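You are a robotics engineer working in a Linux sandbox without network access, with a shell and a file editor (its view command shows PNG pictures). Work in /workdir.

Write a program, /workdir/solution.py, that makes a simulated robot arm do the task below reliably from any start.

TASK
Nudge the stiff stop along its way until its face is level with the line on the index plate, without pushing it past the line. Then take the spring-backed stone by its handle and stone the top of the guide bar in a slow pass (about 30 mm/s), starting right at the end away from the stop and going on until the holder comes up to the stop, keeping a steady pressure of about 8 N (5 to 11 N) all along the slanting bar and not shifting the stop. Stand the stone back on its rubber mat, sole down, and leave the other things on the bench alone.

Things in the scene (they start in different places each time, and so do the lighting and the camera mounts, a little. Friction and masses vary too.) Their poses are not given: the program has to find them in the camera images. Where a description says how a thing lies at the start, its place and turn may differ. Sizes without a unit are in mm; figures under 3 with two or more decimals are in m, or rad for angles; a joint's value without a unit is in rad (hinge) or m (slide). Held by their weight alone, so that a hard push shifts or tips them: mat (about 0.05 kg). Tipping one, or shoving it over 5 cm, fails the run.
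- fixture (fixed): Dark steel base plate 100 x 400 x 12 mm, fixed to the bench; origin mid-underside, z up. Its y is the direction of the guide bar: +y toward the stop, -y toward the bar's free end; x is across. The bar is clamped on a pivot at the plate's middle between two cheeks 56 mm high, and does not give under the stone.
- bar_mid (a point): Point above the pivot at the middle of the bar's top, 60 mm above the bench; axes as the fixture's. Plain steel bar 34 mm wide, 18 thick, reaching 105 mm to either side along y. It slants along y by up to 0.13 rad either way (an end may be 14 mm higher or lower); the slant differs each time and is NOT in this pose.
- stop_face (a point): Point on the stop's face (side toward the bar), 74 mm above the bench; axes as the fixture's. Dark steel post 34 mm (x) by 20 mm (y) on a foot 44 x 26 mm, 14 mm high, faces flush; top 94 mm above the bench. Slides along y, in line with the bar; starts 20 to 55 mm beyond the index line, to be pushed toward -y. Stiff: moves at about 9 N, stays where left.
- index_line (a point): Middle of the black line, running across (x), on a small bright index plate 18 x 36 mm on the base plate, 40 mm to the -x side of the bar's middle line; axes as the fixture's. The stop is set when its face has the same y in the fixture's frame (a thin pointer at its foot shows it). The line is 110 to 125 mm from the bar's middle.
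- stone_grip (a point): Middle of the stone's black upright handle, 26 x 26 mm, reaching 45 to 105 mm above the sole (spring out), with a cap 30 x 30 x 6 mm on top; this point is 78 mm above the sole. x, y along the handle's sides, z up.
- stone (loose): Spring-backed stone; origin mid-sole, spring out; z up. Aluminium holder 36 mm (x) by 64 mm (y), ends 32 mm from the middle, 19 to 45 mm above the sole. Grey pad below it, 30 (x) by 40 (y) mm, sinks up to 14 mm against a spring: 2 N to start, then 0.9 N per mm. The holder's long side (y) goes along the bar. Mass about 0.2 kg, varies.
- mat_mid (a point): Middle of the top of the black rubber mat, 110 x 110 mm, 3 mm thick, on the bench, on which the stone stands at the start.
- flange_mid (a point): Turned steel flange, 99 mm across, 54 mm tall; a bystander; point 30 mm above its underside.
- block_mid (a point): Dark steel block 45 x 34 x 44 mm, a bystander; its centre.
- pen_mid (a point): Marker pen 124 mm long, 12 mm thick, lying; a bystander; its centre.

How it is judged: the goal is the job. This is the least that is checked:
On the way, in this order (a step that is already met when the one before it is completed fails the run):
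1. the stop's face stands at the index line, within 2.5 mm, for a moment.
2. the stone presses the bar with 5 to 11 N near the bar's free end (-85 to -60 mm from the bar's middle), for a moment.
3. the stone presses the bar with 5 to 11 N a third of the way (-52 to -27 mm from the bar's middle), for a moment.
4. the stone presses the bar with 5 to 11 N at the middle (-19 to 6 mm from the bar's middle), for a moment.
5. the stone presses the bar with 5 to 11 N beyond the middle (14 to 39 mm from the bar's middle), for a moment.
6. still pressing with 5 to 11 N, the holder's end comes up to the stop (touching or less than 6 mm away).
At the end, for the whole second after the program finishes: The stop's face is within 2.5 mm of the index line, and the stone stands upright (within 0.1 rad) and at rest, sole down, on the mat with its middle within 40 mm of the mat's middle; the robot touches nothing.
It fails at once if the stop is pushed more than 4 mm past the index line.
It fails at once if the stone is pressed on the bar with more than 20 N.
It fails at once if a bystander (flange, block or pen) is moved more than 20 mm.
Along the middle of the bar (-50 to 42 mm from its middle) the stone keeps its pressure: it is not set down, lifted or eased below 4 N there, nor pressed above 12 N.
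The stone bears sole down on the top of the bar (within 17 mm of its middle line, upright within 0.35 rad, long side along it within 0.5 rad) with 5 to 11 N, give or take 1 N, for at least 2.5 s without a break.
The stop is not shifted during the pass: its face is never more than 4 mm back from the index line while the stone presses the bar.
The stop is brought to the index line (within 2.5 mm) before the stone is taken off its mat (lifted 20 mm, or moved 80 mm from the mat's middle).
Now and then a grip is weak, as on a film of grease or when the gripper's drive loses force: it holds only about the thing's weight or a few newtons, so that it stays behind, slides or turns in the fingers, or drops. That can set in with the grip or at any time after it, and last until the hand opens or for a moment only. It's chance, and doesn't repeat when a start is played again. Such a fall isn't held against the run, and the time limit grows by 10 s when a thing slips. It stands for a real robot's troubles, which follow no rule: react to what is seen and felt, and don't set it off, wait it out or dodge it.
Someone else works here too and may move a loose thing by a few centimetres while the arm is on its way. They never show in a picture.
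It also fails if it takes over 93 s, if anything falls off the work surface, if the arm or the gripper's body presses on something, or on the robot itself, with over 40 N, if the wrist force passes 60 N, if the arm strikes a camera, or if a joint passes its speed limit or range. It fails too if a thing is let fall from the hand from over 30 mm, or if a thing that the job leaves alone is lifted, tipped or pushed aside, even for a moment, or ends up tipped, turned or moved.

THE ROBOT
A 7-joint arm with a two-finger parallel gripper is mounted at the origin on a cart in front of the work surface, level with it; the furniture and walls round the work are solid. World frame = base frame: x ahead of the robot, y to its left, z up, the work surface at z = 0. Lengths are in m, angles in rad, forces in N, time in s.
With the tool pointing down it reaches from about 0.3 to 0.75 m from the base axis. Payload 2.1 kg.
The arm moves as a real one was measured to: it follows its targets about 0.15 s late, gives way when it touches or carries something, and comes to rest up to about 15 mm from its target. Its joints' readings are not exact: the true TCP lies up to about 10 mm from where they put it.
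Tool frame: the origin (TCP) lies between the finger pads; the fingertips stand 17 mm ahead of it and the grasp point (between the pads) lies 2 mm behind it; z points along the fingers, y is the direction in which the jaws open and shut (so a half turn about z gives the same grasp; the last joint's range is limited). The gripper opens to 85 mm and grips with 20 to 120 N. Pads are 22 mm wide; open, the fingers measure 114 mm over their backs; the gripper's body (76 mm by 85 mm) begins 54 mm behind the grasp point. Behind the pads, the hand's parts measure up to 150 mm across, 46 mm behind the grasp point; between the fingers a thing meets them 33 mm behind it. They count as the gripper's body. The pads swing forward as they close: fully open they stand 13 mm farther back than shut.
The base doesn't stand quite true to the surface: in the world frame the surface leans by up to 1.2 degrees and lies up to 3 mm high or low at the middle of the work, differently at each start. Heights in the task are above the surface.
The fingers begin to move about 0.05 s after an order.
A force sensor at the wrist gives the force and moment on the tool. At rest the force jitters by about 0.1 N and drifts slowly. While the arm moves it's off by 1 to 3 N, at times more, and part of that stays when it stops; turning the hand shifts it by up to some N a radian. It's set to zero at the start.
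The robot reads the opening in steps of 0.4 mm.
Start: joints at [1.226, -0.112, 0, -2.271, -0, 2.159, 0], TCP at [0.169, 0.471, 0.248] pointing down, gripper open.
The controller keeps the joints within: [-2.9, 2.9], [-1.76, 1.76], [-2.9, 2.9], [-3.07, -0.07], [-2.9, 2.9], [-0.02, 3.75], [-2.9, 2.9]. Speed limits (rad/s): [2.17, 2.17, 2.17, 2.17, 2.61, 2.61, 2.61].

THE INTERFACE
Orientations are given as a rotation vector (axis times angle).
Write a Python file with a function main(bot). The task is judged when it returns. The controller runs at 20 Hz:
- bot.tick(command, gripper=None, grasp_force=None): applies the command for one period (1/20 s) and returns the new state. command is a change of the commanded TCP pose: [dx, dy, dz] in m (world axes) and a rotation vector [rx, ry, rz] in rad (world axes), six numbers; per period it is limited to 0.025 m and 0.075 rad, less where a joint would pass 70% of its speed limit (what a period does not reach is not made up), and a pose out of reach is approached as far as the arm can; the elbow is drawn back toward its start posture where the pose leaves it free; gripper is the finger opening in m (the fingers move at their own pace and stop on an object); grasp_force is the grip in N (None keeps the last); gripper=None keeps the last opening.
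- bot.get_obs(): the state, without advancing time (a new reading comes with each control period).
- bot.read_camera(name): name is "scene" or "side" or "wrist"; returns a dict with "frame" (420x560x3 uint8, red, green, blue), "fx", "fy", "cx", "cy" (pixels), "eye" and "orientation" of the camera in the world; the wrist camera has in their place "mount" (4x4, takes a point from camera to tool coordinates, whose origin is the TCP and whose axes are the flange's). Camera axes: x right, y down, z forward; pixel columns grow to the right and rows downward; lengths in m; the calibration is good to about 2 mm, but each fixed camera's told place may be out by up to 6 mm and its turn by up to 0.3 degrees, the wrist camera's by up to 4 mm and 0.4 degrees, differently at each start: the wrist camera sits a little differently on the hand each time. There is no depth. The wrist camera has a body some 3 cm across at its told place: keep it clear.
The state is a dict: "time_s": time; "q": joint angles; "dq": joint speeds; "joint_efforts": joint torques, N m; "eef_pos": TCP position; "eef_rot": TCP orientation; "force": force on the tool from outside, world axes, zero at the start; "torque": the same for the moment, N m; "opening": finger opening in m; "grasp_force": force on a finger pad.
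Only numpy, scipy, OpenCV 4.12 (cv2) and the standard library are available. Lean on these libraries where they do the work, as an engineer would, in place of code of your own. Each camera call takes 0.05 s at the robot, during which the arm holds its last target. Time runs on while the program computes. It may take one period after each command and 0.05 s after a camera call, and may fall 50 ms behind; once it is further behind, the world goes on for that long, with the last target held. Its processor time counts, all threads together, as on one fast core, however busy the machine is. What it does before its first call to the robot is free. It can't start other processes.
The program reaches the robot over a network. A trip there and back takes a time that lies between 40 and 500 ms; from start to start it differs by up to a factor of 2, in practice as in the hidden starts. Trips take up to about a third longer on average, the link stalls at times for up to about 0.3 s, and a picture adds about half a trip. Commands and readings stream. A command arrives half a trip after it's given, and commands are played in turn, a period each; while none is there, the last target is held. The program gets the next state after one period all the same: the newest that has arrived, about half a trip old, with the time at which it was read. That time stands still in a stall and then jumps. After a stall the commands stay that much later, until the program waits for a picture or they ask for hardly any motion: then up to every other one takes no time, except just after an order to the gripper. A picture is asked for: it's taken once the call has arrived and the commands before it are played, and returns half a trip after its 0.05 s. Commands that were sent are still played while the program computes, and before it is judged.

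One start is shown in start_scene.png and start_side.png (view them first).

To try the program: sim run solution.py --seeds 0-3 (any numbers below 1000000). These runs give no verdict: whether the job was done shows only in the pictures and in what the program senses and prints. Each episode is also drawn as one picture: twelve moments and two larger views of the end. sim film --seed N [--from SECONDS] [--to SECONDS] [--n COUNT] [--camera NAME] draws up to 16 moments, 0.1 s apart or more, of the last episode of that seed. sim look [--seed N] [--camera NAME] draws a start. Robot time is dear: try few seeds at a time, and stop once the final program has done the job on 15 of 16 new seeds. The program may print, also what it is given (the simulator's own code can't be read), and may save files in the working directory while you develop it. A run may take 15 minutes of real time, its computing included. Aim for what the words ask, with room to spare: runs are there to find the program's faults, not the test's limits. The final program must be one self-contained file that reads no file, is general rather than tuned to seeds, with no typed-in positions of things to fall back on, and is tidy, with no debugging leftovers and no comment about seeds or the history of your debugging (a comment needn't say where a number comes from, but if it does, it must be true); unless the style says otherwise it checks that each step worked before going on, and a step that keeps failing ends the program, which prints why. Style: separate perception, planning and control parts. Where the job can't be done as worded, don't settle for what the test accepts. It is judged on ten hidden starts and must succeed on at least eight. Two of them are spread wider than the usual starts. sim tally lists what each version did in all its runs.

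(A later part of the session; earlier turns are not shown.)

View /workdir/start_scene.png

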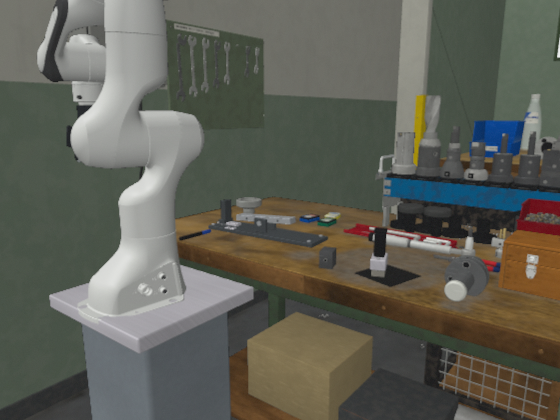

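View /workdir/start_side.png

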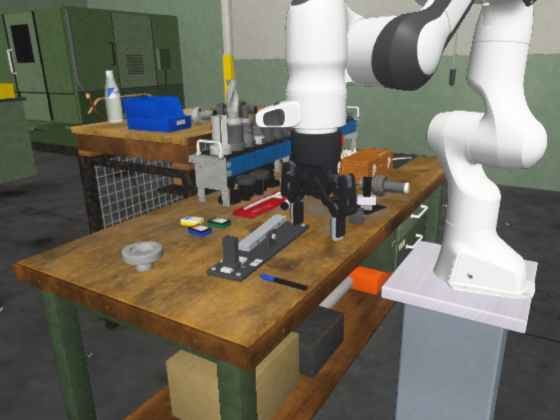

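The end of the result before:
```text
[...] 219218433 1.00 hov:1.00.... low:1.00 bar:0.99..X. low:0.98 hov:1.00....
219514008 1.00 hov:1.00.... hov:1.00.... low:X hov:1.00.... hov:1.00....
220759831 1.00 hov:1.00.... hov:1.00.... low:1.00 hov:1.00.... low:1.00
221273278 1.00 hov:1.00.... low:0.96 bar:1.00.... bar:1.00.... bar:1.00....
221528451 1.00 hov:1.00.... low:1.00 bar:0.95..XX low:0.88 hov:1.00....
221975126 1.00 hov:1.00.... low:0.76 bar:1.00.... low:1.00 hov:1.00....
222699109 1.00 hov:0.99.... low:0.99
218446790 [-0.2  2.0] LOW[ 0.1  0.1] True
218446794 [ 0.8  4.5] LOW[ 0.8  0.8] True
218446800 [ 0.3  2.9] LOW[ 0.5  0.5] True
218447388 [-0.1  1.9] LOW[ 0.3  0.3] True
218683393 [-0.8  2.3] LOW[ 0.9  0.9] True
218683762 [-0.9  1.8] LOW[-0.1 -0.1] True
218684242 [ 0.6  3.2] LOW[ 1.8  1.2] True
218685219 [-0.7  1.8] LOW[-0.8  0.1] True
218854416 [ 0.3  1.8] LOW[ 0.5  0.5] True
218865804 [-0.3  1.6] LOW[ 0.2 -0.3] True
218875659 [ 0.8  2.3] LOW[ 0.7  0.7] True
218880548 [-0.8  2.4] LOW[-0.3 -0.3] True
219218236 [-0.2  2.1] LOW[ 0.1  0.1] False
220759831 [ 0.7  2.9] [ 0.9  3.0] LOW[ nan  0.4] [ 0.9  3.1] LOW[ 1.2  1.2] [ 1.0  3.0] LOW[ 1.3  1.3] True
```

```bash
cd /workdir && sim run solution.py --seeds 205 2>&1 | tail -30
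```

```bash
cd /workdir && wc solution.py && sed -n 1,420p solution.py
```

```text
seed 205: ran (48.05 s, 0.87 s of it while the program computed)
  peaks (forces smoothed over 0.04 s; joint_speed as a share of its limit): {'wrist_N': 9.66, 'joint_speed': 0.48}
  printed:
      5.1 s  bar slants -0.011 rad, stop is 24.1 mm beyond the line
     15.1 s  stop is +0.3 mm from the line
     25.1 s  stone gripped with 24 N
     38.5 s  pass made at 7.4 to 8.8 N, holder 0.6 mm from the stop, stop +0.4 mm from the line
     46.7 s  stone stands 1 mm from the mat's middle
     46.7 s  done
seed 205 drawn, picture: /workdir/pics/film_53_205.png
1 run
```

```text
 1152  5894 50794 solution.py
"""Set the stop to the index line, stone the guide bar, and stand the stone back on its mat.

Parts: geometry (sizes and poses), perception (fitting box models to wrist pictures), planning
(where the hand has to be), control (moving and feeling), and the job that strings them together.
Lengths are in m, angles in rad, forces in N; poses are 4x4 matrices.
"""
from collections import deque, namedtuple
from itertools import chain, product

import cv2
import numpy as np
from numpy.linalg import inv, norm
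from scipy.ndimage import gaussian_filter1d, map_coordinates
from scipy.optimize import least_squares
from scipy.spatial.transform import Rotation

cv2.setNumThreads(1)


class Failure(Exception):
    """A step cannot be done; the message says why."""


class Setback(Exception):
    """A try went wrong in a way that another try may mend."""


class Slipped(Setback):
    """The stone is still held, but has to be gripped afresh."""


class GaveWay(Setback):
    """The grip failed under load; the fingers must open before their links pinch the stone's cap."""


# ======================================================================================
# Geometry
# ======================================================================================

PLATE_TOP = 0.012
BAR_TOP, BAR_HALF, BAR_PIVOT = 0.060, 0.105, 0.045
INDEX_X, INDEX_TOP, POINTER_TOP = -0.040, 0.0143, 0.019
POST_TOP, POST_THICK = 0.094, 0.020
MAT_SIDE, MAT_THICK = 0.110, 0.003
HOLDER_HALF, HOLDER_BOTTOM, HOLDER_TOP = 0.032, 0.019, 0.045
STONE_PAD_HALF, HANDLE_WIDTH, CAP_TOP = 0.020, 0.026, 0.111
FINGERTIP, FINGER_BACK = 0.017, 0.014      # shut fingers: reach along tool z and tool y
OPEN_PAD = (-0.011, 0.0441, -0.0335)       # tool frame: inner root corner of an open pad's side


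def pose(position=(0, 0, 0), rotvec=(0, 0, 0)):
    matrix = np.eye(4)
    matrix[:3, :3] = cv2.Rodrigues(np.array(rotvec, float))[0]
    matrix[:3, 3] = position
    return matrix


def shift(x=0.0, y=0.0, z=0.0):
    matrix = np.eye(4)
    matrix[:3, 3] = x, y, z
    return matrix


def turn(yaw):
    return pose(rotvec=(0, 0, yaw))


def apply(matrix, points):
    return np.asarray(points) @ matrix[:3, :3].T + matrix[:3, 3]


def yaw_of(matrix):
    return np.arctan2(matrix[1, 0], matrix[0, 0])


def bearing(matrix):
    return np.arctan2(matrix[1, 3], matrix[0, 3])


def offset(target, origin):
    """Translation and rotation vector, in world axes, that take origin to target."""
    spin = Rotation.from_matrix(target[:3, :3] @ origin[:3, :3].T).as_rotvec()
    return np.r_[target[:3, 3] - origin[:3, 3], spin]


def displaced(origin, change):
    """The inverse of offset."""
    matrix = pose(origin[:3, 3] + change[:3], change[3:])
    matrix[:3, :3] = matrix[:3, :3] @ origin[:3, :3]
    return matrix


def moved_to(frame, point):
    """The frame slid within its own xy plane to lie under or over a point."""
    return frame @ shift(*apply(inv(frame), point)[:2])


# ======================================================================================
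# Perception
# ======================================================================================

RED, BLUE = 0, 2  # the wooden bench is bright in red and dark in blue

# A box of a model. `edges` says which of its edges show: "top", "outline", or None when it only
# hides other parts. `sign` is +1 where it is brighter than its surroundings in `channel`.
# `bright_sides` marks a part whose sides may be mistaken for more of its top.
Part = namedtuple("Part", "pose size edges channel sign bright_sides", defaults=(None, BLUE, 1, False))


def box(frame, size, top, *look, x=0.0, y=0.0):
    return Part(frame @ shift(x, y, top - size[2] / 2), np.array(size), *look)


def hand_parts(hand, opening):
    """Rough boxes round the gripper's body, fingers and links."""
    parts = [box(hand, (0.050, 0.090, 0.050), -0.068)]
    for side in (-1, 1):
        parts += [box(hand, (0.025, 0.011, 0.050), 0.019, y=side * (opening / 2 + 0.004)),
                  box(hand, (0.027, 0.014, 0.040), 0.006, y=side * (opening / 2 + 0.008)),
                  box(hand, (0.032, 0.030, 0.030), -0.018, y=side * (opening / 2 + 0.014)),
                  box(hand, (0.040, 0.075, 0.030), -0.042, y=side * (opening / 2 + 0.025))]
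    return parts


def stone_parts(frame, glare=0.0):
    """The holder's top inside its bevel, the handle's rounded foot, the handle and the cap.

    Glare makes the bright top seem to spread by that much, outward and into the handle.
    """
    def spread(width, length, by):
        return frame @ np.diag([1 + 2 * by / width, 1 + 2 * by / length, 1, 1])

    top, foot = (0.0352, 0.0632), (0.0232, 0.0240)
    return [box(spread(*top, glare), (*top, HOLDER_TOP - HOLDER_BOTTOM), HOLDER_TOP, "top", BLUE, 1, True),
            box(spread(*foot, -glare), (*foot, 0.0), HOLDER_TOP + 0.0025, "top", BLUE, -1),
            box(spread(*foot, -glare), (*foot, 0.060), 0.105),
            box(frame, (0.032, 0.032, 0.007), CAP_TOP)]


def stone_shadow(frame):
    """A box round the stone's holder and pad, for what they hide."""
    return [box(frame, (0.040, 0.070, HOLDER_TOP), HOLDER_TOP), box(frame, (0.034, 0.034, 0.066), CAP_TOP)]


class Fixture(namedtuple("Fixture", "pose slant line face")):
    """The fixture's pose, the bar's slant, and the y of the index line and of the stop's face."""

    @property
    def bar(self):
        """Frame on the middle of the bar's top, y along the bar."""
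        return self.pose @ pose((0, 0, BAR_PIVOT), (self.slant, 0, 0)) @ shift(z=BAR_TOP - BAR_PIVOT)

    def parts(self):
        """Base plate, bar and index plate, sized as their bevelled edges show, and the stop."""
        return [box(self.pose, (0.100, 0.400, 0.0106), 0.0116, "outline", RED, -1),
                box(self.bar, (0.0336, 0.2098, 0.018), 0.0, "top", BLUE, 1, True),
                box(self.pose, (0.0184, 0.0364, 0.001), INDEX_TOP, "top", x=INDEX_X, y=self.line),
                box(self.pose, (0.038, 0.026, POST_TOP), POST_TOP + 0.002, y=self.face + POST_THICK / 2)]


class View:
    """A wrist picture together with where it was taken from."""

    def __init__(self, picture, hand, opening, mount_error):
        self.image = cv2.GaussianBlur(picture["frame"].astype(np.float32), (0, 0), 0.7)
        self.focal = np.array([picture["fx"], picture["fy"]])
        self.centre = np.array([picture["cx"], picture["cy"]])
        self.hand = hand
        camera = hand @ shift(*mount_error) @ picture["mount"]
        self.eye, self.to_camera = camera[:3, 3], inv(camera)
        self.blockers = hand_parts(hand, opening)

    def project(self, points):
        seen = apply(self.to_camera, points)
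        return seen[..., :2] / np.maximum(seen[..., 2:], 1e-3) * self.focal + self.centre

    def sample(self, pixels, channel):
        return map_coordinates(self.image[..., channel], [pixels[..., 1], pixels[..., 0]],
                               order=1, mode="nearest")

    def brightness(self, frame, x, y, z, channel):
        """The picture's values at points of a frame; the coordinates are broadcast together."""
        points = np.stack(np.broadcast_arrays(x, y, z), -1)
        return self.sample(self.project(apply(frame, points)), channel)

    def shows(self, points, blockers=()):
        """Which of the points are inside the picture and behind neither the hand nor a blocker."""
        pixels = self.project(points)
        clear = np.all((pixels > 3) & (pixels < np.array(self.image.shape[1::-1]) - 4), axis=-1)
        for part in [*self.blockers, *blockers]:
            to_part = inv(part.pose)
            eye = apply(to_part, self.eye)
            rays = apply(to_part, points) - eye + 1e-12
            low, high = (-part.size / 2 - eye) / rays, (part.size / 2 - eye) / rays
            enter, leave = np.minimum(low, high).max(-1), np.maximum(low, high).min(-1)
            clear &= ~((enter < leave) & (enter < 0.99) & (leave > 0))
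        return clear

    def plan_view(self, frame, height, reach, cell, channel, blockers=()):
        """The picture laid out on a plane of a frame, NaN where unseen, and the cells' x and y."""
        x, y = np.meshgrid(np.arange(-reach[0], reach[0], cell), np.arange(-reach[1], reach[1], cell))
        plan = self.brightness(frame, x, y, height, channel)
        cells = np.dstack([x, y, np.full_like(x, height)])
        seen = self.shows(apply(frame, cells[::3, ::3]), blockers)
        plan[~np.kron(seen, np.ones((3, 3), bool))[:x.shape[0], :x.shape[1]]] = np.nan
        return plan, cells


def best_rectangle(plan, cells, levels, size, hole, rim, yaws):
    """The pose in the plan, and score up to 1, of the rectangle that stands out best from its rim.

    `levels` are the brightness from which a cell counts as outside and as inside. A rectangle
    `hole` in the middle is ignored, and so are unseen cells.
    """
    inside_share = np.clip((plan - levels[0]) / (levels[1] - levels[0]), 0, 1)
    votes = np.nan_to_num(2 * inside_share - 1).astype(np.float32)
    cell = cells[0, 1, 0] - cells[0, 0, 0]
    radius = int((np.hypot(*size) / 2 + rim) / cell) + 1
    x, y = np.meshgrid(*[np.arange(-radius, radius + 1) * cell] * 2)
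    candidates = []
    for yaw in yaws:
        u, v = np.abs(x * np.cos(yaw) + y * np.sin(yaw)), np.abs(y * np.cos(yaw) - x * np.sin(yaw))
        inside = (u < size[0] / 2) & (v < size[1] / 2)
        around = (u < size[0] / 2 + rim) & (v < size[1] / 2 + rim) & ~inside
        inside &= (u >= hole[0] / 2) | (v >= hole[1] / 2)
        kernel = (inside / inside.sum() - around / around.sum()).astype(np.float32) / 2
        _, score, _, (column, row) = cv2.minMaxLoc(cv2.filter2D(votes, -1, kernel, borderType=cv2.BORDER_CONSTANT))
        candidates.append((pose((*cells[row, column, :2], 0), (0, 0, yaw)), score))
    return max(candidates, key=lambda candidate: candidate[1])


def edge_samples(part, eye):
    """Points along a part's showing edges and the edges' directions, in the part's own frame."""
    half, eye = part.size / 2, apply(inv(part.pose), eye)
    points, directions = [np.empty((0, 3))], [np.empty((0, 3))]
    for (along, a, b), side_a, side_b in product(((0, 1, 2), (1, 0, 2), (2, 0, 1)), (-1, 1), (-1, 1)):
        if part.edges == "top":
            wanted = b == 2 and side_b == 1
        else:
            wanted = (side_a * eye[a] > half[a]) != (side_b * eye[b] > half[b])
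        if wanted and half[along] > 0.006:
            count = int(min(part.size[along] / 0.002, 40))
            run = np.zeros((count, 3))
            run[:, along] = np.linspace(-1, 1, count) * (half[along] - 0.004)
            run[:, a], run[:, b] = side_a * half[a], side_b * half[b]
            points.append(run)
            directions.append(np.tile(np.eye(3)[along], (count, 1)))
    return np.vstack(points), np.vstack(directions)


def match_edges(view, part, blockers, reach):
    """Looks across a part's visible edges, `reach` pixels either way, for edges in the picture.

    Returns the matched points of the part, their pixels and normals, and how many should show.
    """
    local, directions = edge_samples(part, view.eye)
    clear = view.shows(apply(part.pose, local), blockers)
    local, directions = local[clear], directions[clear]
    pixels = view.project(apply(part.pose, local))
    tangent = view.project(apply(part.pose, local + 1e-3 * directions)) - pixels
    normal = tangent[:, ::-1] * (1, -1) / norm(tangent, axis=1, keepdims=True)
    middle = view.project(apply(part.pose, (0, 0, part.size[2] / 2 if part.edges == "top" else 0)))
    normal *= np.sign(np.sum(normal * (pixels - middle), axis=1, keepdims=True))
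    steps = np.arange(-reach - 1, reach + 1.01, 0.5)
    profile = view.sample(pixels[:, None] + steps[:, None] * normal[:, None], part.channel)
    contrast = part.sign * (profile[:, :-2] - profile[:, 2:])
    best = np.argmax(contrast[:, 1:-1], axis=1) + 1
    before, peak, after = (contrast[np.arange(len(best)), best + k] for k in (-1, 0, 1))
    found = (peak > 5) & (peak >= before) & (peak >= after)
    across = steps[best + 1] + 0.25 * (before - after) / np.minimum(before - 2 * peak + after, -1e-6)
    edge = pixels + across[:, None] * normal
    expected = np.ones(len(local), bool)
    if part.bright_sides:  # where a side shows, its edge with the top may be faint, and its lower edge misleads
        below = view.project(apply(part.pose, local - (0, 0, part.size[2])))
        side = np.sum((below - pixels) * normal, axis=1)
        expected = side < 1.0
        found &= expected | ((reach <= 2) & (side > 4.5))
    return local[found], edge[found], normal[found], np.sum(expected | found)


def fit_model(view, model, spread, reaches, hidden_by=()):
    """Finds the values, zero give or take `spread`, that lay the edges of `model(values)` on the picture's.

    No value may exceed five times its spread. Returns the values and the support: for each part
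    with edges, the share of its visible edges that the picture confirms, or NaN if hardly any show.
    """
    spread = np.array(spread, float)
    scaled = np.zeros(len(spread))
    for reach in reaches:
        parts = model(scaled * spread)
        matches = {i: match_edges(view, part, [*parts[:i], *parts[i + 1:], *hidden_by], reach)
                   for i, part in enumerate(parts) if part.edges}

        def misses(trial):
            moved = model(trial * spread)
            return [np.sum((view.project(apply(moved[i].pose, local)) - edge) * normal, axis=1)
                    for i, (local, edge, normal, _) in matches.items()]

        scaled = least_squares(lambda trial: np.concatenate([*misses(trial), trial]), scaled,
                               bounds=(-5, 5), loss="cauchy", f_scale=reach / 4, max_nfev=8).x
    support = [np.sum(np.abs(miss) < 1.6) / visible if visible >= 6 else np.nan
               for miss, (*_, visible) in zip(misses(scaled), matches.values())]
    return scaled * spread, np.array(support)


def measure_mount(view):
    """The error of the camera's told place on the hand, from the fully open fingers, or None.

    The side of each finger pad shows as a grey strip between its black facing and its bright root.
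    """
    x, y, z = OPEN_PAD

    def contrast(errors, ys, zs, towards):
        points = np.stack(np.broadcast_arrays(x, ys, zs), -1) - errors[:, None]
        bright, dark = (view.brightness(view.hand, *(points + sign * np.array(towards)).T, RED)
                        for sign in (1, -1))
        return np.mean(np.tanh((bright - dark) / 60), axis=0)

    best = np.zeros(3)
    for step in (0.0009, 0.0002):
        errors = best + step * np.array(list(product(range(-9, 10), repeat=3)))
        facings = sum(contrast(errors, side * y, z + np.linspace(0.002, 0.016, 6), (0, side * 4e-4, 0))
                      for side in (-1, 1))
        roots = sum(contrast(errors, side * (y + np.linspace(0.0006, 0.003, 4)), z, (0, 0, -8e-4))
                    for side in (-1, 1))
        index = np.argmax(facings + roots)
        best = errors[index]
    return best if facings[index] > 0.5 and roots[index] > 0.5 else None


def find_index_plate(view, frame):
    """The y of the index plate's middle in a supposed fixture frame, and its contrast."""
    step = 0.0005
    ys = np.arange(0.070, 0.165, step)
    profile = view.brightness(frame, INDEX_X + np.linspace(-0.005, 0.005, 7)[:, None], ys, INDEX_TOP, BLUE)
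    flank = np.full(16, -1 / 32)
    kernel = np.r_[flank, np.full(72, 1 / 72), flank]
    contrast = np.convolve(profile.mean(0), kernel, "valid")
    return ys[np.argmax(contrast)] + step * (len(kernel) - 1) / 2, contrast.max()


def read_pointer(view, fixture):
    """The y of the stop's face, from its bright pointer, or None where that does not show."""
    step, flank = 0.0001, 28
    ys = np.arange(fixture.line - 0.010, fixture.line + 0.066, step)
    strip = view.brightness(fixture.pose, np.linspace(-0.029, -0.0245, 9)[:, None], ys, POINTER_TOP, BLUE)
    profile = gaussian_filter1d(strip.mean(0), 5)
    ridge = profile[flank:-flank] - np.maximum(profile[:-2 * flank], profile[2 * flank:])
    if ridge.max() < 15:
        return None
    peak = flank + np.argmax(ridge)
    near = slice(peak - flank, peak + flank)
    return np.average(ys[near], weights=np.maximum(profile[near] - profile[peak] + ridge.max() / 2, 0))


def refine_fixture(view, guess, whole=False, hidden_by=()):
    """The fixture as this view shows it, starting from a guess; None if the picture disagrees.

    The slant, the line's place and the lean are measured in a view of the `whole` fixture; a close
    view corrects the position, and the lean only by as much as the joint readings can be out.
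    """
    def fixture(values):
        return Fixture(displaced(guess.pose, values[:6]), guess.slant + values[6],
                       guess.line + values[7], guess.face)

    spread = [0.005] * 3 + ([0.013, 0.013, 0.02, 0.05, 0.005] if whole else [0.004, 0.004, 0.01, 0.0, 0.0])
    for reaches in ((10, 6, 3, 2), (22, 14, 8, 4, 2)):
        values, (plate, bar, index) = fit_model(view, lambda v: fixture(v).parts(), spread, reaches, hidden_by)
        if plate > 0.7 and (not whole or (bar > 0.5 and index > 0.6)):
            return fixture(values)
    return None


def ground_under(view):
    return shift(view.eye[0] + 0.04, view.eye[1])


def find_fixture(view):
    """The fixture anywhere in a view from high up, or None."""
    ground = ground_under(view)
    plan, cells = view.plan_view(ground, PLATE_TOP, (0.24, 0.42), 0.004, RED)
    for darkness in (0.78, 0.66, 0.90):
        levels = np.nanmedian(plan) * (darkness + np.array([0.08, -0.08]))
        place, score = best_rectangle(plan, cells, levels, (0.100, 0.400), (0.050, 0.340), 0.016,
                                      np.radians(np.arange(-90, 90, 3)))
        frame = max((ground @ place, ground @ place @ turn(np.pi)), key=lambda f: find_index_plate(view, f)[1])
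        line = np.clip(find_index_plate(view, frame)[0], 0.110, 0.125)
        fixture = refine_fixture(view, Fixture(frame, 0.0, line, line + 0.038), whole=True) if score > 0.3 else None
        if fixture:
            return fixture
    return None


def slid(frame, values):
    """A frame shifted along its axes and turned about its z."""
    return frame @ pose(values[:3], (0, 0, values[3]))


def find_mat(view, guess, reach, hidden_by=()):
    """The pose of the mat's top within `reach` of a guess in about its plane, or None."""
    def model(frame, values):
        return [box(slid(frame, values), (MAT_SIDE, MAT_SIDE, MAT_THICK), 0.0, "outline", RED, -1)]

    plan, cells = view.plan_view(guess, 0.0, reach, 0.003, RED, hidden_by)
    if np.isnan(plan).all():
        return None
    for darkness in (0.55, 0.70, 0.82):
        levels = np.nanpercentile(plan, 70) * (darkness + np.array([0.06, -0.06]))
        place, score = best_rectangle(plan, cells, levels, (MAT_SIDE, MAT_SIDE), (0.070, 0.070), 0.015,
                                      np.radians(np.arange(-45, 45, 6)))
        if score > 0.2:
            values, (outline,) = fit_model(view, lambda v: model(guess @ place, v), (0.005, 0.005, 0.005, 0.1),
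                                           (10, 5, 2), hidden_by)
            if outline > 0.6:
                return slid(guess @ place, values)
    return None


def stone_guesses(view, ground, reach):
    """Rough poses for a stone standing on the xy plane of `ground`, near its origin."""
```

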